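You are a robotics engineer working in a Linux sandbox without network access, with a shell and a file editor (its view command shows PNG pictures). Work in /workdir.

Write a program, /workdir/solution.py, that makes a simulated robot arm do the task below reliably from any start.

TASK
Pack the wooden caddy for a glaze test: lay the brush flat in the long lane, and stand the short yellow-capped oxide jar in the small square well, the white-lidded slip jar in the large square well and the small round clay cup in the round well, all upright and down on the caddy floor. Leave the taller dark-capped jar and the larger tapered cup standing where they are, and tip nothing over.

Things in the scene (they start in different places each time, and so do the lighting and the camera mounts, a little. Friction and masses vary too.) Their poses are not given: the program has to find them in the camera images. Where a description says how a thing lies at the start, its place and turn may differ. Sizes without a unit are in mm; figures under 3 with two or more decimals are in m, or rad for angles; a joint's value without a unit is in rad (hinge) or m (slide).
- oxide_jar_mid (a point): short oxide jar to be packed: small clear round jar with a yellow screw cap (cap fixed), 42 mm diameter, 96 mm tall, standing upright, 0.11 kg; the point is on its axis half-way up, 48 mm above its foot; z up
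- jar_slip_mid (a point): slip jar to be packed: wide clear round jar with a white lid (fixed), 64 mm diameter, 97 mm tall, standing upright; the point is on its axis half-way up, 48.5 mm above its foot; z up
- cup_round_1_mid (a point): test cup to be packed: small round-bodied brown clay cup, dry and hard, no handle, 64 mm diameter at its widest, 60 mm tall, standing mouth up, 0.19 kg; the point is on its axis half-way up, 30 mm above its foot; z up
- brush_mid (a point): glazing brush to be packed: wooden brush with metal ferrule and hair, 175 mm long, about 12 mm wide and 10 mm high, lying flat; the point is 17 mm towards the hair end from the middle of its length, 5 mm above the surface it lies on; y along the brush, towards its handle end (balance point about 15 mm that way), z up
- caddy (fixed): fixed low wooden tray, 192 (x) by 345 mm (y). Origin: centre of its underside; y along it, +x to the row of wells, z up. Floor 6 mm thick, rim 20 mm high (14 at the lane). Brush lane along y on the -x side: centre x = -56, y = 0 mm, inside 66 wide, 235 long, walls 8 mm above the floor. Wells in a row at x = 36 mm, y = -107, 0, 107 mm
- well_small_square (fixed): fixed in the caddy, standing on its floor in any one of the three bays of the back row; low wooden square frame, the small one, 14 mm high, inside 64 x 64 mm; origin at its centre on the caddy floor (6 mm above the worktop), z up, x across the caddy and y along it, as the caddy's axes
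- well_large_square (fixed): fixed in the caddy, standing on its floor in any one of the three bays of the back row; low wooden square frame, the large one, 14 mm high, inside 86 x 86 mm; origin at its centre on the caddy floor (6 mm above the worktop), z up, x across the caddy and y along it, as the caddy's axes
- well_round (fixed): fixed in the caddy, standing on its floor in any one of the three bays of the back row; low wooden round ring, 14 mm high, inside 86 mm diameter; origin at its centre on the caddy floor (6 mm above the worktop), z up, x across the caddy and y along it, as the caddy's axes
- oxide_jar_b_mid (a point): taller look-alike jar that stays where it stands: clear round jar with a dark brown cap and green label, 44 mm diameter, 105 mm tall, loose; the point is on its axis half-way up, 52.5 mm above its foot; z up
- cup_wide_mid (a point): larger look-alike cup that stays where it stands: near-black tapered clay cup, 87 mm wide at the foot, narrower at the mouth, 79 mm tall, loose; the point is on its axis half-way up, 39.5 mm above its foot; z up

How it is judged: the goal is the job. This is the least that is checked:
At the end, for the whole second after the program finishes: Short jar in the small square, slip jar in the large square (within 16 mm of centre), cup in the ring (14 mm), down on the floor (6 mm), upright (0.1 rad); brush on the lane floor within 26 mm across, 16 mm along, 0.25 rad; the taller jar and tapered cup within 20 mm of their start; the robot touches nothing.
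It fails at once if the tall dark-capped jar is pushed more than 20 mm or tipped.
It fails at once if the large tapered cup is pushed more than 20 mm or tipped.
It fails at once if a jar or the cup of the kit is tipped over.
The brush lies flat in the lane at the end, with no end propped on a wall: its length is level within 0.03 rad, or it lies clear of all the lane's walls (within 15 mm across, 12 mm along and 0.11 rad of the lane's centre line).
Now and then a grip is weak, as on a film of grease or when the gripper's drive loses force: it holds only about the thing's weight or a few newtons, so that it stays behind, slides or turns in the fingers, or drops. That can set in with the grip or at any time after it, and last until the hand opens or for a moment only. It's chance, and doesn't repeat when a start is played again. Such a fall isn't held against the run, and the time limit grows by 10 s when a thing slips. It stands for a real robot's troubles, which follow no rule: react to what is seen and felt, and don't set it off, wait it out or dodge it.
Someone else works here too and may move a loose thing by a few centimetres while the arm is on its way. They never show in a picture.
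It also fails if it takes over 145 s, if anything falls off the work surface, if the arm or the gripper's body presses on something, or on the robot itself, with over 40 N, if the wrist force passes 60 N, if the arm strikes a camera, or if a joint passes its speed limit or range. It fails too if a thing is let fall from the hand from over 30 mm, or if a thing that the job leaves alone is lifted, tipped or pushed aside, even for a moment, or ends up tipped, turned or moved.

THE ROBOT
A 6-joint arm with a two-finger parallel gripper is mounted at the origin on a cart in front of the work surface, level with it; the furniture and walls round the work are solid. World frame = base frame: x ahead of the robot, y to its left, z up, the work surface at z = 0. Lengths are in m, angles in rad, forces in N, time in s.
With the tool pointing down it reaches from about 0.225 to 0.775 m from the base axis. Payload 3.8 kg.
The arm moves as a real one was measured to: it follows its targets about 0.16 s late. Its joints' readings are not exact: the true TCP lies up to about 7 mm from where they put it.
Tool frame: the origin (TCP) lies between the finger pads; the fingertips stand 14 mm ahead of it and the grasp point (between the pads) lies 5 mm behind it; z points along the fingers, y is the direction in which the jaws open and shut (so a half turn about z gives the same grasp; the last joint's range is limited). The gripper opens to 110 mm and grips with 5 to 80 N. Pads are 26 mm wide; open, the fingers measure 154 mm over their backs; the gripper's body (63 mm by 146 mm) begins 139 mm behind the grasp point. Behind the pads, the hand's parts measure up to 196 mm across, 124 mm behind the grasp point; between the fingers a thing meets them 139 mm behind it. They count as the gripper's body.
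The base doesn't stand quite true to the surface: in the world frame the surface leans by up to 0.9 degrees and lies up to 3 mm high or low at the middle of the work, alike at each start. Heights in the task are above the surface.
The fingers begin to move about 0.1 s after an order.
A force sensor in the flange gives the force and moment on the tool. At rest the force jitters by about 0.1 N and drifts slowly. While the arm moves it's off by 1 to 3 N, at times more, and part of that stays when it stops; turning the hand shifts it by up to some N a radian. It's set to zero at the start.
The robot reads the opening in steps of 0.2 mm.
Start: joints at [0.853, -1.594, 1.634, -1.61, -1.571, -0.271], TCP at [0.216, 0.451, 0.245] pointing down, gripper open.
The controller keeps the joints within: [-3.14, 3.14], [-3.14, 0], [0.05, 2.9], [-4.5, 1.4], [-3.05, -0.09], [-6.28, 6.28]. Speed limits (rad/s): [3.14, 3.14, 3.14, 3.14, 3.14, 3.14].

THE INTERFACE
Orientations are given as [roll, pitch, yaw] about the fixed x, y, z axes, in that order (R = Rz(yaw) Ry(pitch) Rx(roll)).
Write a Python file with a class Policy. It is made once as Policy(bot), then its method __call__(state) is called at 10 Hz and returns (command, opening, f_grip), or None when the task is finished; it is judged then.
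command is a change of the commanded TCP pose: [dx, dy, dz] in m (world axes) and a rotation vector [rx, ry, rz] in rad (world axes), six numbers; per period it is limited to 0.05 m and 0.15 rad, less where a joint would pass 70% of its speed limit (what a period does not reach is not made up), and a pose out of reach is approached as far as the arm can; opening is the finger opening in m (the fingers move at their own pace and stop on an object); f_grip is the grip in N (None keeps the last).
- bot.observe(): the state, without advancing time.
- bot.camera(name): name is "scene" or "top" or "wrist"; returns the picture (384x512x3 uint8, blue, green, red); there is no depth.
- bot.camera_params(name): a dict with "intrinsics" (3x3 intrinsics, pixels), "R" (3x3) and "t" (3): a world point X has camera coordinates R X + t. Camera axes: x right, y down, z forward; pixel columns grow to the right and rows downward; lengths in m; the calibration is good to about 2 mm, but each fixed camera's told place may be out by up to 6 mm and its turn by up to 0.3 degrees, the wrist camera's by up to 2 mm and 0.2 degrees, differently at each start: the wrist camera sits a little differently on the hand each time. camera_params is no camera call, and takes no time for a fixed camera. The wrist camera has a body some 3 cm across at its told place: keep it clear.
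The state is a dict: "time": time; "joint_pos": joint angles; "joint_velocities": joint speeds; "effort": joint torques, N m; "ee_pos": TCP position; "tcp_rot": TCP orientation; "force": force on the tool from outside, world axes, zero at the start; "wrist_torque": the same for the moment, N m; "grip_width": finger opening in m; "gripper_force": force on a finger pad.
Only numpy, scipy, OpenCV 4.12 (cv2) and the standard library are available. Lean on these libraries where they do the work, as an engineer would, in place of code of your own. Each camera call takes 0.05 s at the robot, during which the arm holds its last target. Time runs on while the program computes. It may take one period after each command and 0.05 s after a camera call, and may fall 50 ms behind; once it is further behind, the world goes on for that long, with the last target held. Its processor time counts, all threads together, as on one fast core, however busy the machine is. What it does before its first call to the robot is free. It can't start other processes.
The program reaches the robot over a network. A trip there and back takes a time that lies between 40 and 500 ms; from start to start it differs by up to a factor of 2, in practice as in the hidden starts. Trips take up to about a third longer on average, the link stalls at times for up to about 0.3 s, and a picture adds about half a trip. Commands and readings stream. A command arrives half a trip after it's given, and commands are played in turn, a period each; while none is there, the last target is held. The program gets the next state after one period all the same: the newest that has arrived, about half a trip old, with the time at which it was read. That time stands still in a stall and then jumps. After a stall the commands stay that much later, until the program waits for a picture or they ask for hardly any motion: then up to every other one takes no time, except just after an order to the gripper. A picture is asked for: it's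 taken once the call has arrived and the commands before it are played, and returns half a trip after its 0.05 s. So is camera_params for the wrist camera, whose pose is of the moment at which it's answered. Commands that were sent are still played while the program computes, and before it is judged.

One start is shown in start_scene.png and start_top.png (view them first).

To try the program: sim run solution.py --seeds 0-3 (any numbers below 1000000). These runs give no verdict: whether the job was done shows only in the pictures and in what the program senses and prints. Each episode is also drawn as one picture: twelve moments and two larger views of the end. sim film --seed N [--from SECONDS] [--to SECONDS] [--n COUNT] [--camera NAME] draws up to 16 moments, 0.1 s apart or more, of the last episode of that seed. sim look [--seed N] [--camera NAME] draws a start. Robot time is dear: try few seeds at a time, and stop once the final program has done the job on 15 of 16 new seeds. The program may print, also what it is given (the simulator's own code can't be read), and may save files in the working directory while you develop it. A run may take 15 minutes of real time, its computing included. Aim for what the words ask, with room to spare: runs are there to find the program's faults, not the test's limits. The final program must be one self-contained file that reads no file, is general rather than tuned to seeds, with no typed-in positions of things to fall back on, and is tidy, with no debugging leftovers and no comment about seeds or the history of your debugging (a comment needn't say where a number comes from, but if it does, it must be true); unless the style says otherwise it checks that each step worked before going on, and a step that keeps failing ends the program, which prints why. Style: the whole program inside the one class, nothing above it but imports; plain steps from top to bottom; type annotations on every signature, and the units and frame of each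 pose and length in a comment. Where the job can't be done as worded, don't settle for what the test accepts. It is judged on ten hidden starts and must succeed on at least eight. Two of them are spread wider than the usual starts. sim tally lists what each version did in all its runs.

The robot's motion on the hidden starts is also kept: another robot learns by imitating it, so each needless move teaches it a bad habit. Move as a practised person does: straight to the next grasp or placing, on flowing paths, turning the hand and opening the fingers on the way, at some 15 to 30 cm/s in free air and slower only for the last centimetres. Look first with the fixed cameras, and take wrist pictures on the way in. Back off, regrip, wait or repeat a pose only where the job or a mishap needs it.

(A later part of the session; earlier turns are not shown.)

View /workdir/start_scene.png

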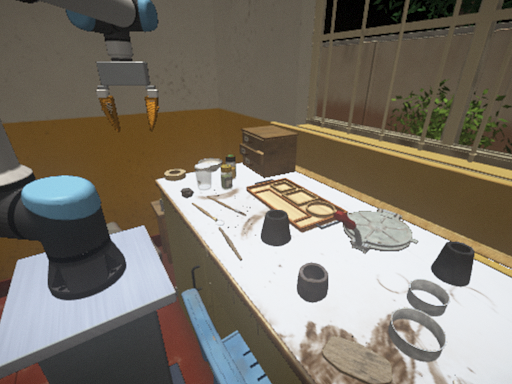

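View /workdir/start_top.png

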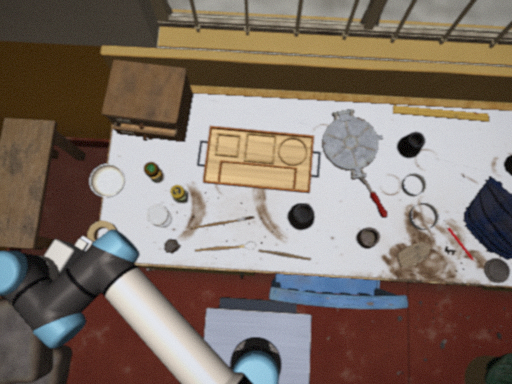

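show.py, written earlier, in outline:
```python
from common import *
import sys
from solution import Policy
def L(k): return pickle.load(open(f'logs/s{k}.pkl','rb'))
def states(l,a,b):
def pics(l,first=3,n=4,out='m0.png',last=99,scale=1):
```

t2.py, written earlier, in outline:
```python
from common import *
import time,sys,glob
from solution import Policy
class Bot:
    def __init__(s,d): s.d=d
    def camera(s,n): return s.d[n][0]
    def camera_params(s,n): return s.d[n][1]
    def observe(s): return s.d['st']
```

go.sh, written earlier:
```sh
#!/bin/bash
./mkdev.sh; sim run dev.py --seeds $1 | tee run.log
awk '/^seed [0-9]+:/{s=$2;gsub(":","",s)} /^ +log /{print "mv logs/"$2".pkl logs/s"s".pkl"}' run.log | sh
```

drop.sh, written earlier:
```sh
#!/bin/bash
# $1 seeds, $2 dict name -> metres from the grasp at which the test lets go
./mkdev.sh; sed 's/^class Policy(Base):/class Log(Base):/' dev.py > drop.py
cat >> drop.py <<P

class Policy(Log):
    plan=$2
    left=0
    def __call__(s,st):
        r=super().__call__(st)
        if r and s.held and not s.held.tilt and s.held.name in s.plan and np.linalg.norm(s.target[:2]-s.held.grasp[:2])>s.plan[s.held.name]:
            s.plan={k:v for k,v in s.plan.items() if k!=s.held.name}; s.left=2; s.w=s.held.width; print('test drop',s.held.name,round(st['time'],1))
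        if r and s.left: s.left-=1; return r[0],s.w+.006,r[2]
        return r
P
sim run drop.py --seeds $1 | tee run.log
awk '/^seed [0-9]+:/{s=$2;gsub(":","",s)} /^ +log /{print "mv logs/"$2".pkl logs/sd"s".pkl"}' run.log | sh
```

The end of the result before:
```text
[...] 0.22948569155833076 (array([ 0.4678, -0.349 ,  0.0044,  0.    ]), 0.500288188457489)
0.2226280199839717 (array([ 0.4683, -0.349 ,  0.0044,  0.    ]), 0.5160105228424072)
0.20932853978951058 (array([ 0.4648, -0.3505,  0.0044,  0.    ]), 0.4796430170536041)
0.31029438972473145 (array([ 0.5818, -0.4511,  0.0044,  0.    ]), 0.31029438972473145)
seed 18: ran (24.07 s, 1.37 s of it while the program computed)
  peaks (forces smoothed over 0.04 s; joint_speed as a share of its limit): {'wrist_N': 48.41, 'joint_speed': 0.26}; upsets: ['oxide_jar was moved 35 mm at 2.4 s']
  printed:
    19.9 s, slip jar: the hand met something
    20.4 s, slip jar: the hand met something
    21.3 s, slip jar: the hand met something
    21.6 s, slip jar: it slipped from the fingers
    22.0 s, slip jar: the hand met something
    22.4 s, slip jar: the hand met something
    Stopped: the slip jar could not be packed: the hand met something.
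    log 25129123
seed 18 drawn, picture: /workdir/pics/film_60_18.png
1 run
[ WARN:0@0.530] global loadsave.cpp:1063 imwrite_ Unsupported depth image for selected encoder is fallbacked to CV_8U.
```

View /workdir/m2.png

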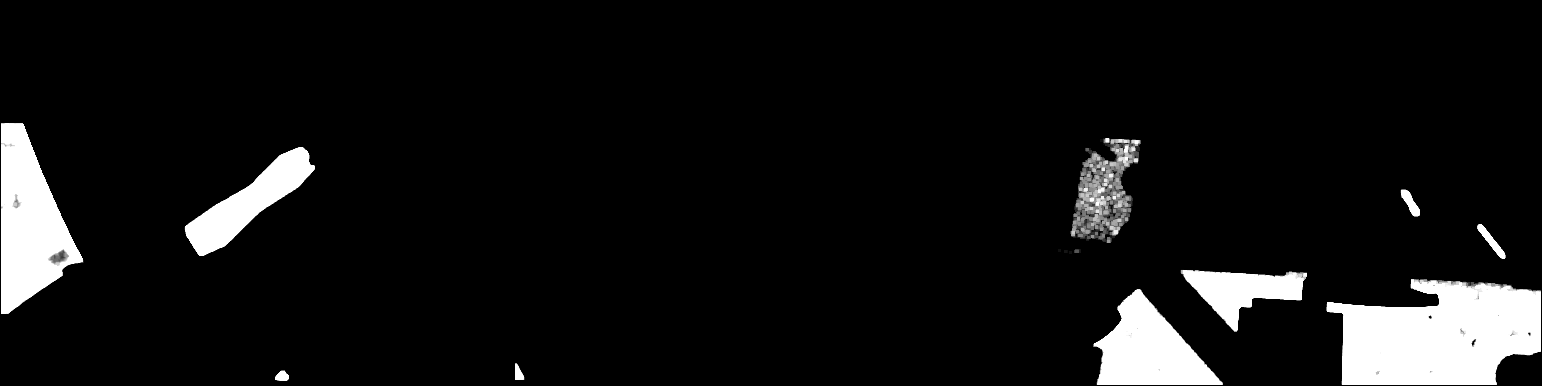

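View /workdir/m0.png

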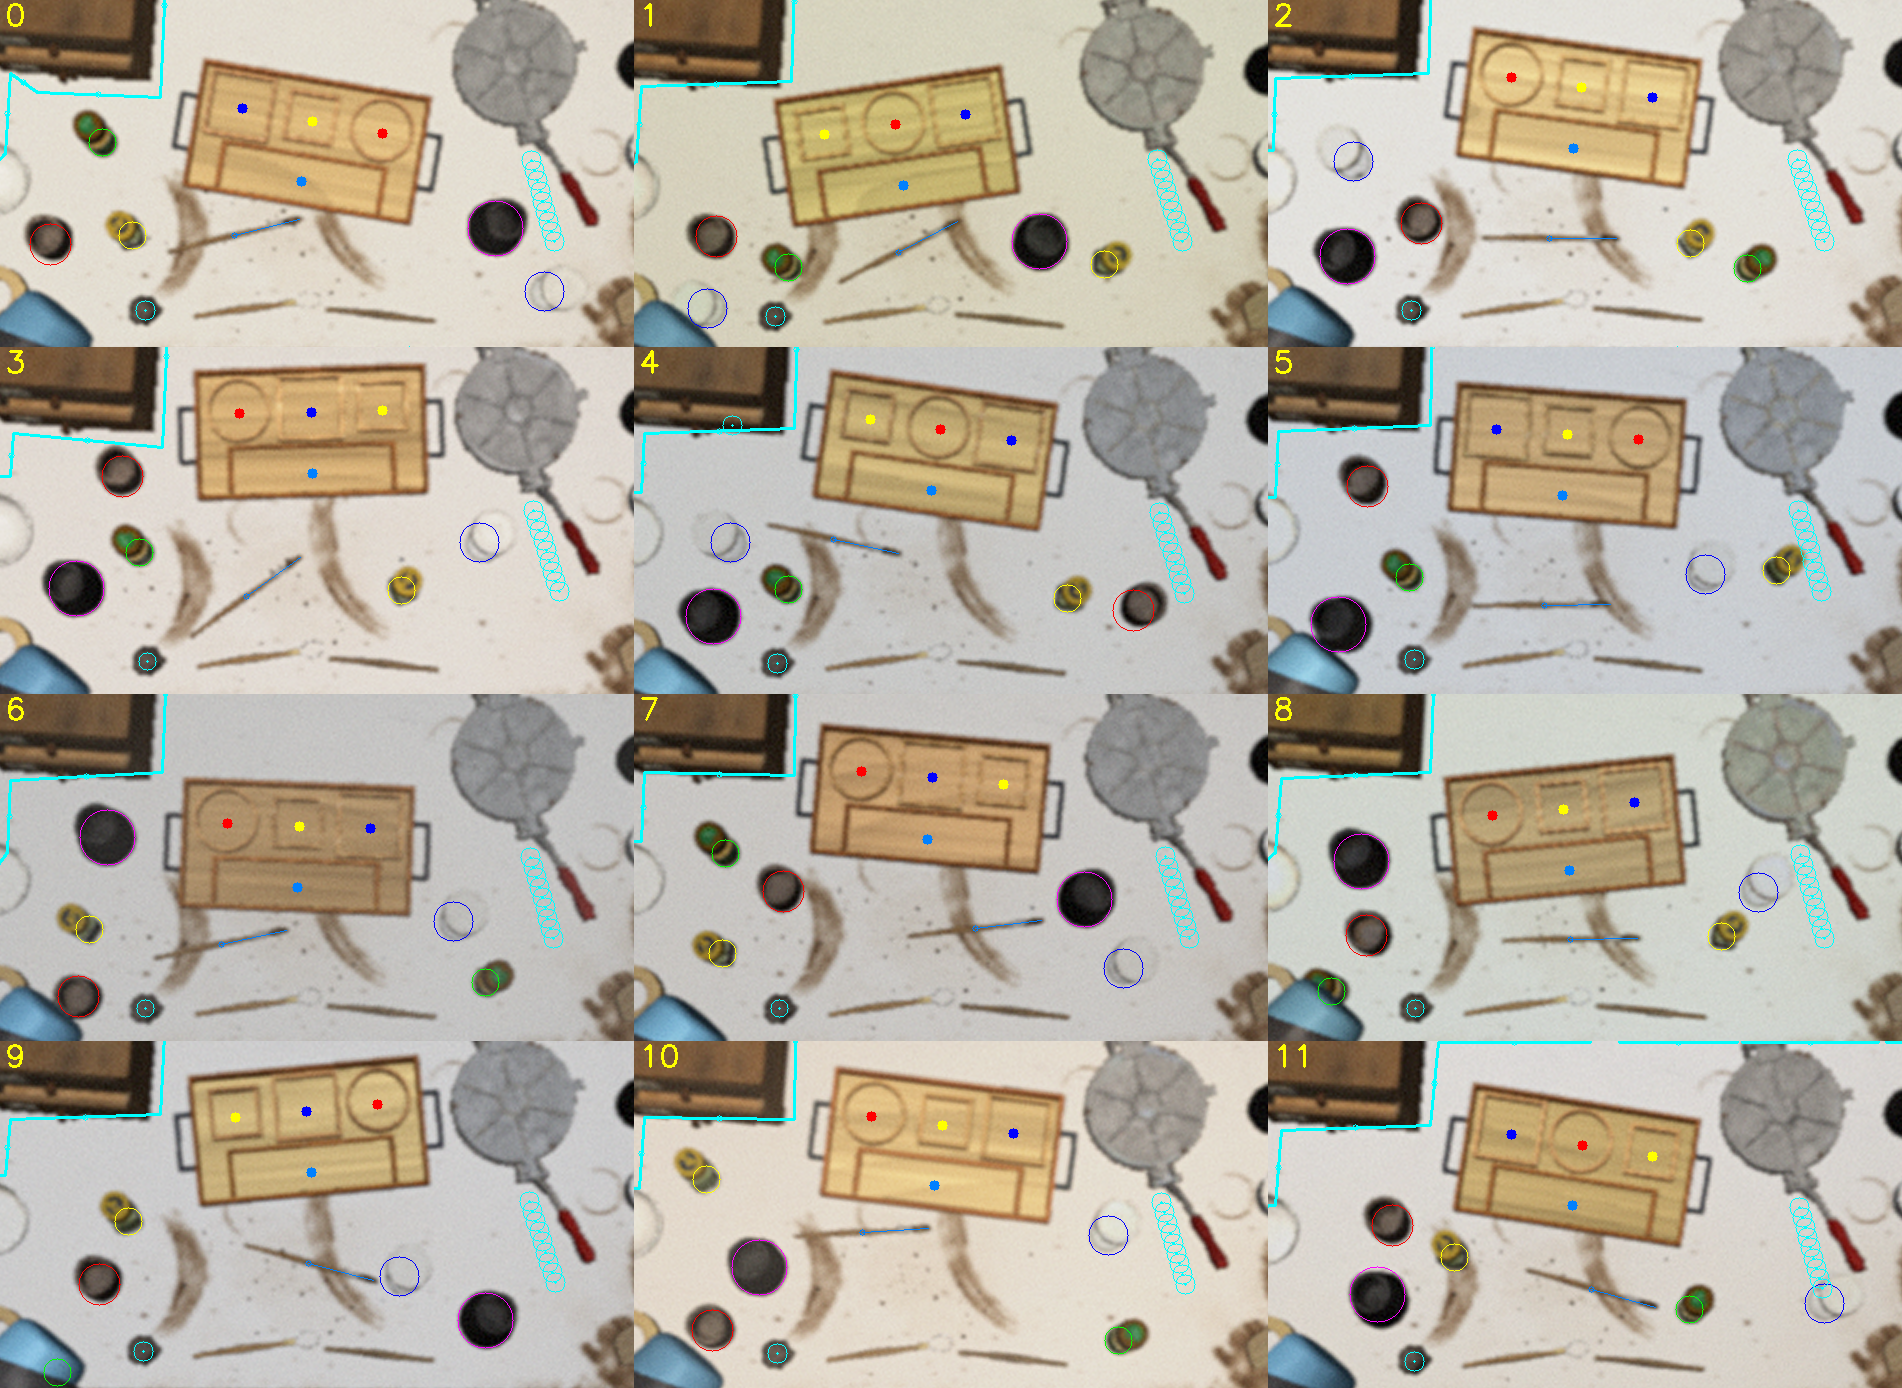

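```bash
cd /workdir; export OMP_NUM_THREADS=1 OPENBLAS_NUM_THREADS=1; python3 -c "
from show import *
l=L(18);states(l,18.0,20.6);print(l['fixtures'][-9:]);print(l['things'])
"; sim film --seed 18 --from 18.5 --to 20.3 --n 8; cat > t12.py <<'E'
from t2 import *
M={}
for k in eval(sys.argv[1]):
    P,d,r,t=start(k);top,scene,wr=P.fixed_view('top'),P.fixed_view('scene'),P.wrist_view();P.things={}
    for name,sh in P.shapes.items():
        if not sh.round: continue
        grid=P.free_spots(np.array([.53,0]),(.264,.56),.003);R=[]
        for v in [top,wr]+[scene]*(name=='slip jar'):
            for g in P.peaks(v,sh,grid):
                p,s=max((P.fit(w,sh,g,(.012,.012,0,0),(.003,.003,0,0)) for w in (top,wr)),key=lambda f:f[1])
                R.append((s+.7*(s>.1)*P.edge_match(scene,sh,P.spread(p,(.012,.012,0,0),(.003,.003,0,0))).max(),p))
        R.sort(key=lambda r:-r[0]);P.things[name]=R[0][1];o=[r[0] for r in R if np.linalg.norm(r[1][:2]-R[0][1][:2])>.03]+[0]
        M.setdefault(name,[]).append((R[0][0],o[0]))
for n,m in M.items(): m=np.array(m);print(n,np.sort(m[:,0])[:5].round(2),np.sort(m[:,1])[-5:].round(2),np.sort(m[:,0]-m[:,1])[:4].round(2))
E
python3 t12.py 'range(24)'
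```

```text
18.05 pos [ 465.7 -350.6  110.3] tgt [ 465.5 -350.5   80.3] -1.70 w 92.0 o 92 gf 0.0 F [ 0.1 -1.4 -0.2] None 0.00
18.15 pos [ 465.6 -350.5   97.1] tgt [ 465.5 -350.5   78.3] -1.70 w 92.0 o 92 gf 0.0 F [ 0.1 -0.7  1.5] None 0.00
18.25 pos [ 465.5 -350.5   88. ] tgt [ 465.5 -350.5   76.4] -1.70 w 92.0 o 92 gf 0.0 F [-0.6 -1.9  1.2] None 0.00
18.35 pos [ 465.4 -350.5   82.3] tgt [ 465.5 -350.5   76.4] -1.70 w 92.0 o 80 gf 0.0 F [-0.1 -1.5 -0.1] None 0.00
18.45 pos [ 465.5 -350.5   79.1] tgt [ 465.5 -350.5   76.4] -1.70 w 92.0 o 68 gf 0.0 F [-0.  -1.9  0.4] None 0.00
18.55 pos [ 465.5 -350.5   77.3] tgt [ 465.5 -350.5   76.4] -1.70 w 87.5 o 56 gf 0.0 F [-0.4 -1.6  0.2] None 0.00
18.65 pos [ 465.5 -350.5   76.7] tgt [ 465.5 -350.5   76.4] -1.70 w 76.5 o 44 gf 0.0 F [-0.3 -1.6  0.5] None 0.00
18.75 pos [ 465.5 -350.5   76.5] tgt [ 465.5 -350.5   76.4] -1.70 w 64.6 o 0 gf 3.4 F [-5.  -2.4  0.6] None 0.00
18.85 pos [ 464.6 -350.8   76.4] tgt [ 465.5 -350.5   80.1] -1.70 w 60.9 o 0 gf 19.6 F [-11.3  -1.8   3.6] slip jar 0.25
19.10 pos [ 464.6 -350.8   76.4] tgt [ 465.5 -350.5   90. ] -1.70 w 60.9 o 0 gf 19.6 F [-11.   -1.6   3.5] slip jar 0.00
19.21 pos [ 464.3 -350.6   76.9] tgt [ 465.5 -350.4  106.9] -1.70 w 60.9 o 0 gf 20.1 F [-10.4  -3.4  -7.5] slip jar 0.00
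19.31 pos [ 464.1 -350.6   80.7] tgt [ 465.6 -349.7  128.4] -1.70 w 60.7 o 0 gf 21.1 F [-9.1 -7.6 -9.9] slip jar 0.00
19.41 pos [ 464.2 -350.6   90.4] tgt [ 465.8 -346.8  149.7] -1.70 w 60.7 o 0 gf 21.1 F [-9.5 -7.3 -9.6] slip jar 0.00
19.51 pos [ 464.2 -350.6  105.9] tgt [ 466.6 -338.3  165.5] -1.70 w 60.7 o 0 gf 21.1 F [ -8.8  -6.5 -10.1] slip jar 0.00
19.61 pos [ 463.8 -350.   125. ] tgt [ 468.  -321.6  173.8] -1.70 w 60.9 o 0 gf 20.6 F [-13.5 -11.4 -15.4] slip jar 0.00
19.70 pos [ 463.9 -347.3  142.8] tgt [ 465.8 -346.8  149.7] -1.70 w 61.0 o 0 gf 21.5 F [-19.8 -17.1 -12.8] slip jar 0.00
19.81 pos [ 463.3 -338.2  159.1] tgt [ 465.5 -350.4  106.9] -1.70 w 61.5 o 0 gf 21.2 F [-31.2 -16.7 -18.3] slip jar 0.00
19.91 pos [ 463.8 -335.2  161.9] tgt [ 465.5 -350.4  110.6] -1.70 w 61.8 o 0 gf 20.7 F [-32.7   7.4  14.5] slip jar 0.25
20.18 pos [ 464.1 -349.9  112.6] tgt [ 465.5 -350.4  110.6] -1.70 w 60.9 o 0 gf 21.1 F [-12.   -6.8   1. ] slip jar 0.00
20.27 pos [ 464.2 -350.7  109.3] tgt [ 465.5 -350.4  110.6] -1.70 w 60.7 o 0 gf 20.6 F [-10.8  -6.1  -0.5] slip jar 0.00
20.38 pos [ 464.3 -350.7  109.7] tgt [ 465.5 -350.4  114.2] -1.70 w 60.7 o 0 gf 20.6 F [-10.7  -5.2  -3.4] slip jar 0.25
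[[ 0.4448 -0.3294  0.      0.      0.      0.015   0.1645  0.1945]
 [ 0.4602 -0.3249  0.      0.      0.      0.015   0.1524  0.1824]
 [ 0.4755 -0.3205  0.      0.      0.      0.015   0.1404  0.1704]
 [ 0.4909 -0.316   0.      0.      0.      0.015   0.1284  0.1584]
 [ 0.5062 -0.3115  0.      0.      0.      0.015   0.1164  0.1464]
 [ 0.5216 -0.307   0.      0.      0.      0.015   0.1044  0.1344]
 [ 0.5369 -0.3026  0.      0.      0.      0.015   0.0924  0.1224]
 [ 0.5523 -0.2981  0.      0.      0.      0.015   0.0804  0.1104]
 [ 0.5676 -0.2936  0.      0.      0.      0.015   0.0683  0.0983]]
{'tall jar': array([0.4245, 0.25  , 0.0044, 0.    ]), 'tapered cup': array([ 0.4327, -0.185 ,  0.0044,  0.    ]), 'cup': array([0.58  , 0.3668, 0.0044, 0.    ]), 'brush': array([0.5236, 0.0766, 0.0104, 4.584 ]), 'oxide jar': array([ 0.6011, -0.0383,  0.0104,  0.    ])}
picture: /workdir/pics/part_2_18.png
tall jar [0.85 0.91 0.93 0.93 0.96] [0.   0.   0.07 0.09 0.22] [0.84 0.85 0.91 0.91]
oxide jar [0.8  0.82 0.95 0.96 0.98] [0.58 0.61 0.61 0.61 0.66] [0.2  0.37 0.38 0.39]
tapered cup [0.76 0.86 0.89 0.95 0.96] [0.57 0.57 0.6  0.62 0.63] [0.22 0.32 0.35 0.36]
cup [0.61 0.65 0.65 0.66 0.66] [0.51 0.51 0.51 0.52 0.56] [0.15 0.16 0.18 0.18]
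slip jar [0.71 0.74 0.75 0.76 0.79] [0.5  0.51 0.52 0.53 0.58] [0.28 0.29 0.3  0.32]
```

View /workdir/pics/part_2_18.png

```bash
cd /workdir; export OMP_NUM_THREADS=1 OPENBLAS_NUM_THREADS=1; python3 -c "
from show import *
l=L(18);ids=[i for i,v in enumerate(l['views']) if 16<v[0]<19];print(ids);pics(l,ids[0],1,'m0.png',ids[0],2)"; wc -l solution.py
```

View /workdir/m0.png

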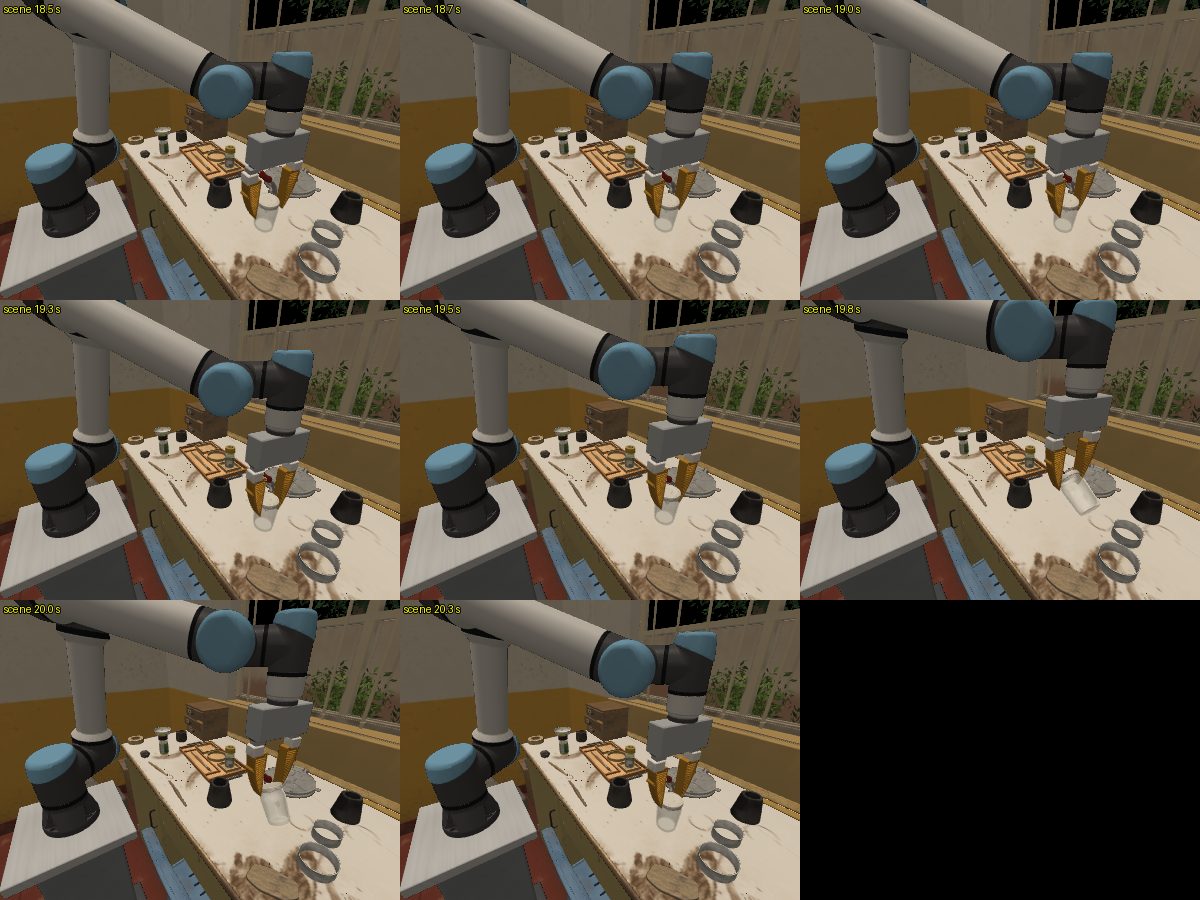

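```text
[9]
872 solution.py
```

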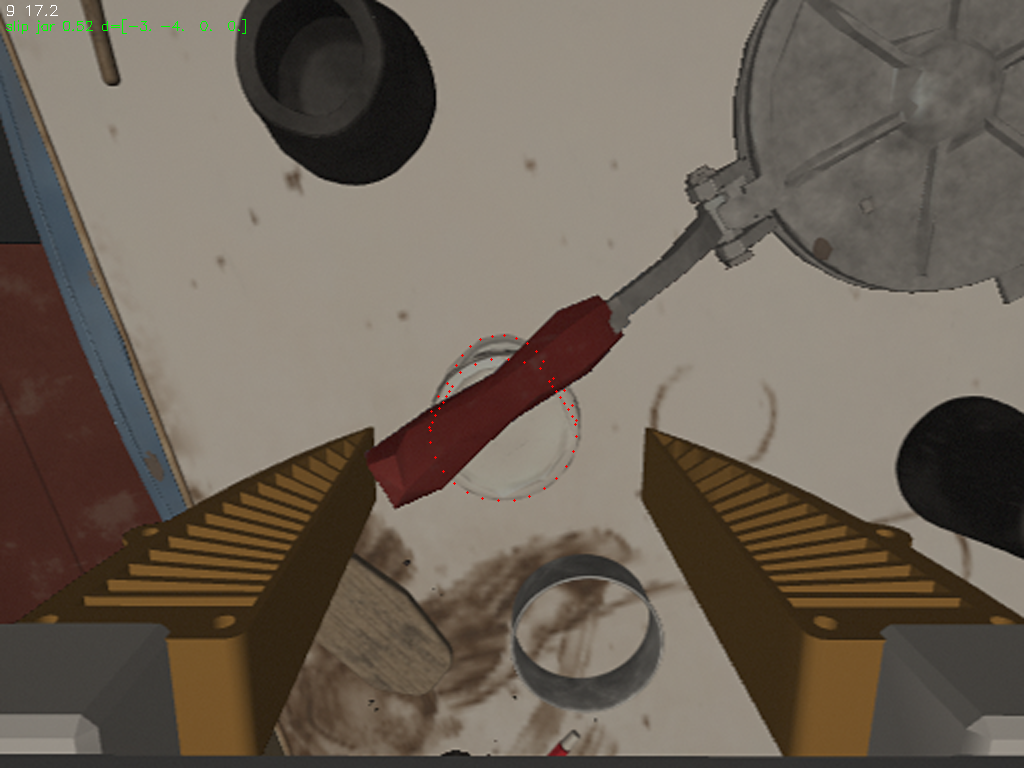

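```bash
cd /workdir && sed -n 1,440p solution.py
```

```bash
cd /workdir && sed -n 441,900p solution.py
```

```bash
cd /workdir && cat go.sh drop.sh show.py paths.py ed.py t2.py; ls; sim tally
```

```text
import itertools
from types import SimpleNamespace
from typing import Any, Generator, Optional, Sequence

import cv2
import numpy as np
from scipy.interpolate import BSpline
from scipy.spatial.transform import Rotation


class Policy:
    """Packs the caddy: the brush in its lane, then the two jars and the cup in their wells.

    Lengths are in m, angles in rad, forces in N, times in s. "World" is the base frame as the
    joint readings give it.
    - A thing's pose is [x, y, z, yaw] of the middle of its underside. The brush's x axis points
      to its hair, a fallen jar's to its top.
    - A hand pose is [x, y, z, yaw, tilt] of the TCP; at tilt 0 the tool points straight down.
      The hand frame is at the TCP: x as the tool's, y across the jaws, z back to the wrist.
    """

    # A step yields one (command, opening, grip) a period and returns its trouble, or None.
    Step = Generator[tuple[np.ndarray, float, float], None, Optional[str]]

    PERIOD = 0.1                     # s
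    TABLE = 0.0044                   # m, world z at which the fingertips touch the worktop
    FLOOR = TABLE + 0.006            # m, world z of the caddy's floor
    RIM = TABLE + 0.020              # m, world z of the top of its rim and wells
    CADDY_HALF = (0.096, 0.1725)     # m, caddy frame, half its size in x and y
    LANE_HALF = (0.033, 0.1175)      # m, caddy frame, half the lane's inside in x and y
    LANE_X, WELLS_X = -0.056, 0.036  # m, caddy frame
    BAYS_Y = (-0.107, 0.0, 0.107)    # m, caddy frame
    WELLS = {"oxide jar": 0.032, "slip jar": 0.043, "cup": 0.043}  # m, half the inside of its well
    GRASP_Z = {"brush": 0.0158, "oxide jar": 0.066, "slip jar": 0.072, "cup": 0.036}  # m, TCP over its underside
    OPENING = {"brush": 0.032, "oxide jar": 0.074, "slip jar": 0.092, "cup": 0.094}   # m, to go round it
    BALANCE = -0.016                 # m, brush frame x of its balance point
    REACH = 0.775                    # m from the base axis
    TIP = 0.014                      # m, fingertips ahead of the TCP
    GRIP, FIRM = 20.0, 14.0          # N on a pad: ordered, and the least that counts as firm
    BUMP = 12.0                      # N, a sudden force that means a collision
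    SPEED, LOADED_SPEED = 0.28, 0.22  # m/s
    ACCELERATION = 0.7               # m/s^2
    TURN_ARM = 0.22                  # m of path that one rad of turn counts as
    MARGIN = 0.022                   # m, clearance sought round the hand and its load
    SEEN = 0.35                      # least match (0 to 1) for a thing where it is expected
    TRIES = 6
    WEAK, LOST = "the grip went weak at the lift", "it cannot be found"

    def __init__(self, bot: Any) -> None:
        cv2.setNumThreads(1)
        self.bot = bot
        self.shapes = {  # m, see round_shape
            "tall jar": self.round_shape([(0.022, 0.003), (0.021, 0.105)], 0, "green", 0.006),
            "oxide jar": self.round_shape([(0.021, 0), (0.022, 0.012), (0.0206, 0.096)], 1, "yellow", 0.0155, cap=0.018),
            "tapered cup": self.round_shape([(0.0435, 0.006), (0.029, 0.079)], 0, "black", 0.024),
            "cup": self.round_shape([(0.023, 0), (0.030, 0.009), (0.032, 0.020), (0.0284, 0.060)], 2, "clay", 0.022,
                                    mouth=(0.0210, 0.0217)),
            "slip jar": self.round_shape([(0.026, 0), (0.031, 0.072), (0.0307, 0.097)], 0, "white", 0.018, cap=0.012),
            "brush": self.brush_shape(),
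        }
        self.trays = {order: self.caddy_shape(order) for order in itertools.permutations(self.WELLS)}
        self.blend = BSpline([0, 0, 0, 0, 1, 2, 3, 4, 4, 4, 4], np.eye(7), 3)(np.linspace(0, 4, 97))
        self.things: dict[str, np.ndarray] = {}  # poses (world) of the things whose place is known
        self.sighted: set[str] = set()           # what the wrist camera has seen from close by
        self.held: Optional[SimpleNamespace] = None
        self.forces: list[np.ndarray] = []       # N, world axes, one a period
        self.steps = self.run()

    def __call__(self, state: dict) -> Optional[tuple[np.ndarray, float, float]]:
        self.state = state
        self.forces.append(np.array(state["force"]))
        return next(self.steps, None)

    # ---------------------------------------------------------------- the job

    def run(self) -> Step:
        """Look, pack the brush, pack the rest nearest first, and withdraw."""
        trouble = self.first_look()
        todo = list(self.GRASP_Z)
        while todo and not trouble:
            name = min(todo, key=self.urgency)
            trouble = yield from self.pack(name)
            todo.remove(name)
            if todo and not trouble:
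                self.find_missing()
        if self.target[2] < 0.14:
            yield from self.follow(np.linspace(self.target, (*self.target[:2], 0.15, *self.target[3:]), 9))
        print(f"Stopped: {trouble}." if trouble else "Packed: each thing was seen in its place.")

    def urgency(self, name: str) -> float:
        """Sort key: the brush, then by distance from the hand (m), then things not yet seen."""
        if name not in self.things:
            return np.inf
        return 0.0 if name == "brush" else float(np.linalg.norm(self.things[name][:2] - self.target[:2]))

    def pack(self, name: str) -> Step:
        """Pick a thing and put it in its place; after a mishap, take up from where things stand."""
        trouble = None
        for _ in range(self.TRIES):
            if self.held:
                trouble = (yield from self.regrip()) if trouble == self.WEAK else None
            else:
                trouble = None if name in self.things else (yield from self.find_again(name))
                if not trouble and self.in_place(name):
                    return None
                trouble = trouble or (yield from self.pick(name))
            trouble = trouble or (yield from self.carry(name)) or (yield from self.put_down(name))
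            if not trouble:
                return None
            print(f"{self.state['time']:.1f} s, {name}: {trouble}")
            self.things.pop(name, None)
            if trouble == self.LOST:
                break
        return f"the {name} could not be packed: {trouble}"

    def pick(self, name: str) -> Step:
        """Fly in over a thing, sight it with the wrist camera, go down and grip it."""
        shape, opening = self.shapes[name], self.OPENING[name]
        hover = self.grasp_pose(name)
        hover[2] = self.things[name][2] + max(shape.height + 0.035, 0.075) + self.TIP
        if trouble := (yield from self.follow(self.route(hover, opening, arch=0.02), opening)):
            return trouble

        view = self.wrist_view()
        for other, pose in list(self.things.items()):
            if other != name and self.shapes[other].round and np.linalg.norm(pose[:2] - hover[:2]) < 0.15:
                self.sight(view, other, self.shapes[other], 0.016)
        if not self.sight(view, name, shape, 0.06):
            return "it is no longer where it was seen"
        grasp = self.grasp_pose(name)
        if trouble := (yield from self.follow(self.route(grasp, opening), landing=True)):
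            return trouble
        return (yield from self.grip(name, self.relative(grasp, self.things.pop(name)) * (1, 0, 1, 1)))  # the jaws centre it

    def carry(self, name: str) -> Step:
        """Carry the held thing to just over its place, and sight both there."""
        hover = self.release_pose(name)
        hover[2] += self.RIM - self.FLOOR + 0.030
        if trouble := (yield from self.follow(self.route(hover, self.opening, arch=0.015))):
            return trouble
        view = self.wrist_view()
        self.sight_caddy(view)
        if self.shapes[name].round:
            self.sight_held(view)
        return None

    def put_down(self, name: str) -> Step:
        """Lower the held thing to the caddy's floor, let go, and check that it is in its place."""
        release = self.release_pose(name)
        if trouble := (yield from self.follow(self.curve(release, self.target[2]), landing=True)):
            return trouble
        self.things[name] = self.absolute(release, self.held.pose)
        yield from self.let_go()
        if not self.sight(self.wrist_view(), name, self.shapes[name].close_up, 0.016):
            return "it is not to be seen in its place"
        return None if self.in_place(name) else "it is not right in its place"

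    def place_of(self, name: str) -> np.ndarray:
        """Pose (world) that a thing should end in; the brush may also lie the other way round."""
        x, y = (self.LANE_X, 0.0) if name == "brush" else (self.WELLS_X, self.BAYS_Y[self.order.index(name)])
        return self.absolute(self.caddy, np.array([x, y, self.FLOOR - self.TABLE, np.pi / 2]))

    def in_place(self, name: str) -> bool:
        """Whether a thing, as last seen, is within the walls of its well or lane."""
        along, across, _, turn = abs(self.relative(self.place_of(name), self.things[name]))  # m, rad
        if name == "brush":
            return along < 0.011 and across + 0.104 * abs(np.sin(turn)) < 0.022 and abs(np.sin(turn)) < 0.15
        return np.hypot(along, across) < 0.012

    def grasp_pose(self, name: str) -> np.ndarray:
        """Hand pose (world) that grips a thing, with room for the open fingers."""
        pose = self.things[name]
        if self.shapes[name].round:
            poses = [(*pose[:2], pose[2] + self.GRASP_Z[name], yaw, 0) for yaw in self.any_yaws()]
            return self.roomiest(np.array(poses), self.OPENING[name], name)
        # The brush is gripped at its balance point, unless it has dropped beside or onto the caddy's walls.
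        poses, costs = [], []
        for along, aside in itertools.product(np.arange(-6, 5) * 0.012, (0, -0.007, 0.007, -0.012, 0.012)):  # m, brush frame
            spot = self.absolute(pose, np.array([self.BALANCE + along, aside, 0, 0]))
            for yaw, z in itertools.product(self.half_turns(pose[3]), (self.ground(spot), self.RIM)):
                poses.append((*spot[:2], z + self.GRASP_Z[name], yaw, 0))
                costs.append(200 * abs(along) + 600 * abs(aside) + 30 * (z == self.RIM))
        return self.roomiest(np.array(poses), self.OPENING[name], name, costs)

    def release_pose(self, name: str) -> np.ndarray:
        """Hand pose (world) that has the held thing in its place, a hair over the floor."""
        place = self.place_of(name) + (0, 0, 0.001, 0)
        hand_on_thing = self.relative(self.held.pose, np.zeros(4))
        yaws = self.any_yaws() if self.shapes[name].round else self.half_turns(place[3] - self.held.pose[3])
        poses = [(*self.absolute(np.r_[place[:3], yaw + self.held.pose[3]], hand_on_thing), 0) for yaw in yaws]
        return self.roomiest(np.array(poses), self.held.width + 0.018, name)

    def any_yaws(self) -> np.ndarray:
        """Hand yaws (world) all round, the present one among them."""
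        yaws = self.target[3] + np.arange(-48, 49) * np.pi / 24
        return yaws[abs(yaws - self.start[3]) <= 1.2 * np.pi]

    def half_turns(self, yaw: float) -> np.ndarray:
        """Hand yaws (world) that differ from `yaw` by half turns."""
        yaws = yaw + np.arange(-8, 9) * np.pi
        return yaws[abs(yaws - self.start[3]) <= 1.2 * np.pi]

    # ---------------------------------------------------------------- mishaps

    def regrip(self) -> Step:
        """Go back down to where the thing was gripped, open, and grip it afresh."""
        held, self.held = self.held, None
        if held.name == "brush":  # the fingertips are past it already
            self.opening = self.OPENING[held.name]
        if trouble := (yield from self.follow(np.linspace(self.target, held.grasp, 9), landing=True)):
            return trouble
        self.opening = self.OPENING[held.name]
        yield from self.hold(3)
        return (yield from self.grip(held.name, held.pose))

    def find_again(self, name: str) -> Step:
        """Look for a thing, first below the hand, then from the start pose; stand it up if it fell over."""
        shape = self.shapes[name]
        spot = np.r_[self.state["ee_pos"][:2], self.TABLE, self.target[3]]  # world, below the hand
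        self.opening = max(self.opening, self.OPENING[name])
        yield from self.hold(1)
        lookout = np.r_[self.absolute(spot, np.array([0.05, 0, 0.215, 0])), 0]
        if trouble := (yield from self.follow(self.route(lookout, 0.11, arch=0.001), 0.11)):
            return trouble
        view = self.wrist_view()
        pose, score = self.find_near(view, shape, spot)
        if shape.round and score < 0.5:
            lying, lying_score = self.find_near(view, shape.fallen, spot)
            if lying_score > max(score, 0.38):
                return (yield from self.stand_up(name, lying))
        if score > (0.38 if shape.round else 0.45):
            self.things[name] = pose
            self.sighted.add(name)
            return None

        if trouble := (yield from self.follow(self.route(self.start, 0.11, arch=0.001))):
            return trouble
        self.find(name, [self.fixed_view("top"), self.wrist_view()], self.fixed_view("scene"))
        return None if name in self.things else self.LOST

    def stand_up(self, name: str, lying: np.ndarray) -> Step:
        """Grip a fallen jar or cup (pose in the world) with the hand tilted, turn it upright and set it down."""
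        print(f"{self.state['time']:.1f} s, {name}: it has fallen over; standing it up")
        shape, opening = self.shapes[name], self.OPENING[name]
        held_at = 0.6 * shape.height  # m from its foot
        axis = self.absolute(lying, np.array([held_at - shape.height / 2, 0, max(shape.radius, 0.023), 0]))
        poses = np.array([(*axis[:3], yaw, lean * np.cos(yaw - lying[3]))
                          for lean in (0.8, 0.55, 0.3) for yaw in self.half_turns(lying[3])])
        grasp = self.roomiest(poses, opening, name, -4 * abs(poses[:, 4]))
        tilt = grasp[4] - np.sign(grasp[4]) * np.pi / 2  # of the hand, once the thing is upright
        spots = [self.first_spots[name]] * (name in self.first_spots) + [lying[:2]] * (self.ground(lying) == self.TABLE)
        if not spots:
            return "there is no spot to stand it on"
        poses = np.array([(*spot, self.TABLE + held_at + 0.003, yaw, tilt) for spot in spots for yaw in self.any_yaws()])

        if trouble := (yield from self.follow(self.route(grasp, opening, arch=0.1), opening, landing=True)):
            return trouble
        if trouble := (yield from self.grip(name, np.array([0, 0, -held_at, 0]), tilt)):
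            return trouble
        release = self.roomiest(poses, opening, name)
        if trouble := (yield from self.follow(self.route(release, self.opening, arch=0.07), landing=True)):
            return trouble
        yield from self.let_go()
        self.things[name] = np.r_[release[:2], self.TABLE, 0]
        return None

    # ---------------------------------------------------------------- the fingers

    def grip(self, name: str, pose: np.ndarray, tilt: float = 0.0) -> Step:
        """Close gently on a thing; open and close again if the grip is weak.

        `pose` is the thing's, taken from the TCP along the hand's yaw when the hand's tilt is `tilt`.
        """
        width = 2 * self.shapes[name].radius  # m
        for _ in range(3):
            while self.opening > max(width - 0.006, 0.005):
                self.opening = max(self.opening - 0.012, 0.0)
                yield from self.hold(1)
            self.opening = 0.0
            for _ in range(10):
                yield from self.hold(1)
                if self.state["gripper_force"] > self.FIRM:
                    break
            if not max(0.002, 0.7 * width - 0.005) < self.state["grip_width"] < 1.15 * width + 0.003:
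                return f"the fingers closed to {1000 * self.state['grip_width']:.0f} mm, which is not its width"
            if self.state["gripper_force"] > self.FIRM:
                self.held = SimpleNamespace(name=name, width=self.state["grip_width"], pose=pose, tilt=tilt,
                                            grasp=self.target.copy())
                return None
            self.opening = self.OPENING[name]
            yield from self.hold(4)
        return "the grip stays weak"

    def let_go(self) -> Step:
        """Let the arm finish coming down, then open the fingers just clear of the held thing."""
        yield from self.hold(1)
        self.opening, self.held = self.held.width + 0.018, None
        yield from self.hold(2)

    # ---------------------------------------------------------------- moving

    def order_move(self, pose: np.ndarray) -> tuple[np.ndarray, float, float]:
        """The command that sends the hand to a pose (world)."""
        turn = self.tool_rotation(pose) * self.tool_rotation(self.target).inv()
        command = np.r_[pose[:3] - self.target[:3], turn.as_rotvec()]
        self.target = pose.copy()
        return command, self.opening, self.GRIP

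    def hold(self, periods: int) -> Step:
        for _ in range(periods):
            yield self.order_move(self.target)

    def follow(self, path: np.ndarray, opening: Optional[float] = None, landing: bool = False) -> Step:
        """Move along hand poses (world), going to `opening` (m) midway; stop when the grip fails or at a bump."""
        poses = self.pace(path, landing)
        for count, pose in enumerate(poses):
            if opening is not None and count >= 0.5 * len(poses):
                self.opening = opening
            yield self.order_move(pose)
            if self.held:
                if self.state["grip_width"] < 0.5 * self.held.width:
                    self.held = None
                    return "it slipped from the fingers"
                lifted = np.linalg.norm(pose[:3] - self.held.grasp[:3])  # m
                if self.state["gripper_force"] < self.FIRM and lifted < 0.033 and not landing:
                    return self.WEAK
            if np.linalg.norm(self.forces[-1] - np.median(self.forces[-6:], axis=0)) > self.BUMP:
                yield self.order_move(poses[max(count - 2, 0)])
                yield self.order_move(poses[max(count - 4, 0)])
                return "the hand met something"
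        return None

    def pace(self, path: np.ndarray, landing: bool) -> np.ndarray:
        """One hand pose (world) a period along a path: smooth, and slow at the end of a landing."""
        scale = np.array([1, 1, 1, self.TURN_ARM, 1.6 * self.TURN_ARM])
        travelled = np.r_[0, np.cumsum(np.linalg.norm(np.diff(path * scale, axis=0), axis=1) + 1e-9)]  # m
        s, step = np.linspace(0, travelled[-1], int(travelled[-1] / 0.004) + 4, retstep=True)
        path = np.column_stack([np.interp(s, travelled, axis) for axis in path.T])
        bend = np.linalg.norm(np.gradient(np.gradient(path[:, :3], step, axis=0), step, axis=0), axis=1)  # 1/m
        limit = np.minimum(self.LOADED_SPEED if self.held else self.SPEED,
                           np.sqrt(1.5 * self.ACCELERATION / (bend + 1e-6)))  # m/s
        if landing:
            limit = np.minimum(limit, 0.02 + 5.0 * (s[-1] - s))
        limit[[0, -1]] = 0.0
        speed = np.sqrt((limit ** 2 + 2 * self.ACCELERATION * abs(s[:, None] - s)).min(axis=1))
        times = np.r_[0, np.cumsum(2 * step / (speed[1:] + speed[:-1]))]
        ticks = np.linspace(0, times[-1], int(np.ceil(times[-1] / self.PERIOD)) + 1)[1:]
        return np.column_stack([np.interp(ticks, times, axis) for axis in path.T])

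    @staticmethod
    def tool_rotation(pose: np.ndarray) -> Rotation:
        """From the tool's axes to the world's, for a hand pose."""
        return Rotation.from_euler("xyz", (np.pi, pose[4], pose[3]))

    # ---------------------------------------------------------------- keeping clear

    def curve(self, goal: np.ndarray, level: float, swerve: complex = 0j, headroom: float = 1.0) -> np.ndarray:
        """Rounded path of hand poses (world): up to the height `level` (m), across, and down to the goal.

        `swerve` (m, world x + 1j * y) shifts its middle; it rises at most `headroom` (m) before it sets off.
        """
        start, z = self.target, np.array([0, 0, 1, 0, 0])
        up, down = max(level - start[2], 0), max(level - goal[2], 0)  # m
        middle = (start + goal + (up + down) * z) / 2 + (swerve.real, swerve.imag, 0, 0, 0)
        up = min(up, headroom)
        return self.blend @ np.array([start, start + 0.75 * up * z, start + up * z, middle,
                                      goal + down * z, goal + 0.75 * down * z, goal])

    def route(self, goal: np.ndarray, opening: float, arch: float = 0.0) -> np.ndarray:
        """The shortest path (hand poses, world) with room round it, coming down at least `arch` (m).

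        A load is kept low, so that it has not far to fall. `opening` (m) is the fingers' at the goal.
        """
        heading = np.angle(complex(*(goal - self.target)[:2]))
        swerves = [0j] + [size * np.exp(1j * (heading + side * np.pi / 4)) for size in (0.07, 0.14, 0.21) for side in range(8)]
        ways = []
        lifts = [(lift, 1.0) for lift in (0, 0.02, 0.04, 0.06, 0.085, 0.11)] + [(0, 0.01)] * bool(self.held)
        for (lift, headroom), swerve in itertools.product(lifts, swerves):  # m
            path = self.curve(goal, lift + (goal[2] + arch if arch else self.target[2] - 0.005), swerve, headroom)
            length = np.linalg.norm(np.diff(path[:, :3], axis=0), axis=1).sum()
            ways.append((length + 0.2 * abs(swerve) + 2 * lift * bool(self.held) + 0.25 * (headroom < 1), path))
        ways.sort(key=lambda way: way[0])

        hands, obstacles = (self.hand_points(self.opening), self.hand_points(opening)), self.obstacles()
        best_cost, best = np.inf, None
        for cost, path in ways:
            if cost >= best_cost:
                break
            halves = zip((path[:49:4], path[:47:-4]), hands)  # each from its end to the middle
            cost += 30 * max(self.shortfall(half, hand, obstacles) for half, hand in halves)
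            if cost < best_cost:
                best_cost, best = cost, path
        return best

    def shortfall(self, path: np.ndarray, hand: np.ndarray, obstacles: np.ndarray) -> float:
        """Most room (m) that a path (hand poses, world) lacks; near its first pose, less room will do."""
        room = self.clearance(path, hand, obstacles)
        away = np.linalg.norm(path[:, :2] - path[0, :2], axis=1)[:, None]  # m
        return max(0.0, (np.minimum(self.MARGIN, room[0] - 0.003 + 0.5 * away) - room).max())

    def roomiest(self, poses: np.ndarray, opening: float, name: str, costs: Any = 0.0) -> np.ndarray:
        """Of hand poses (world) at a thing, the one with room and little turn; `costs` count as rad of turn."""
        wrist = abs(poses[:, 0] + 1j * poses[:, 1] + 0.33 * np.sin(poses[:, 4]) * np.exp(1j * poses[:, 3]))  # m from the base axis
        costs = abs(poses[:, 3] - self.target[3]) + 300 * abs(wrist - np.clip(wrist, 0.32, self.REACH)) + np.array(costs)
        hand, obstacles = self.hand_points(opening), self.obstacles(without=name)
        best_cost, best = np.inf, None
        for index in np.argsort(costs):
            if costs[index] >= best_cost:
                break
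            room = self.clearance(poses[index] + np.outer((0, 0.04, 0.08), (0, 0, 1, 0, 0)), hand, obstacles).min(axis=0)  # m
            cost = costs[index] + 8 * (np.maximum(1 - room / self.MARGIN, 0) ** 2 + 3 * (room < 0)).sum()
            if cost < best_cost:
                best_cost, best = cost, poses[index]
        return best

    def hand_points(self, opening: float) -> np.ndarray:
        """Points (m, hand frame) on the hand at an opening (m), and on its load."""
        gap = max(opening, self.held.width if self.held else 0) / 2
        slabs = [(0.013, (gap / 2, gap, gap + 0.007) if gap < 0.02 else (gap, gap + 0.007), -self.TIP),
                 (0.013, (gap, gap + 0.016), 0.02), (0.013, (gap, gap + 0.022), 0.055), (0.016, (gap, gap + 0.025), 0.09),
                 (0.025, (gap, gap + 0.043), 0.125), (0.032, (0.025, 0.073), 0.144), (0.032, (0.073,), 0.18),
                 (0.04, (0.04,), 0.25), (0.05, (0.05,), 0.33)]  # half thickness, distances from the middle, height
        points = [(i * x, j * y, z) for x, ys, z in slabs for y in ys for i in (-1, 1) for j in (-1, 1)]
        points += [(0, j * y, -self.TIP) for y in slabs[0][1] for j in (-1, 1)]
        points += [(self.mount[0, 3] + x, y, -self.mount[2, 3] - 0.02) for x in (-0.02, 0.02) for y in (-0.02, 0.02)]
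        if self.held:
            hull = [self.absolute(self.held.pose, np.r_[point, 0])[:3] for point in self.shapes[self.held.name].hull]
            points += list(Rotation.from_euler("y", -self.held.tilt).apply(hull))
        return np.array(points)

    def obstacles(self, without: str = "") -> np.ndarray:
        """Upright rounded boxes, rows of x, y, yaw, half x, half y, rounding, low z, high z (world)."""
        (half_x, half_y), (lane_x, lane_y) = self.CADDY_HALF, self.LANE_HALF
        walls = [(0.0035 - half_x, 0, 0.0035, half_y, 0.014), (self.LANE_X + lane_x + 0.003, 0, 0.003, lane_y, 0.014),
                 (self.WELLS_X + 0.006, 0, 0.054, half_y, 0.02)]  # caddy frame: x, y, half x, half y, height
        for side in (-1, 1):
            walls += [(0, side * (half_y - 0.0035), half_x, 0.0035, 0.02), (0, side * (half_y + 0.013), 0.043, 0.013, 0.018),
                      (self.LANE_X, side * (lane_y + 0.003), lane_x, 0.003, 0.014)]
        rows = [(*self.absolute(self.caddy, np.array([x, y, 0, 0]))[[0, 1, 3]], wide, long, 0, -1, self.TABLE + height)
                for x, y, wide, long, height in walls]
```

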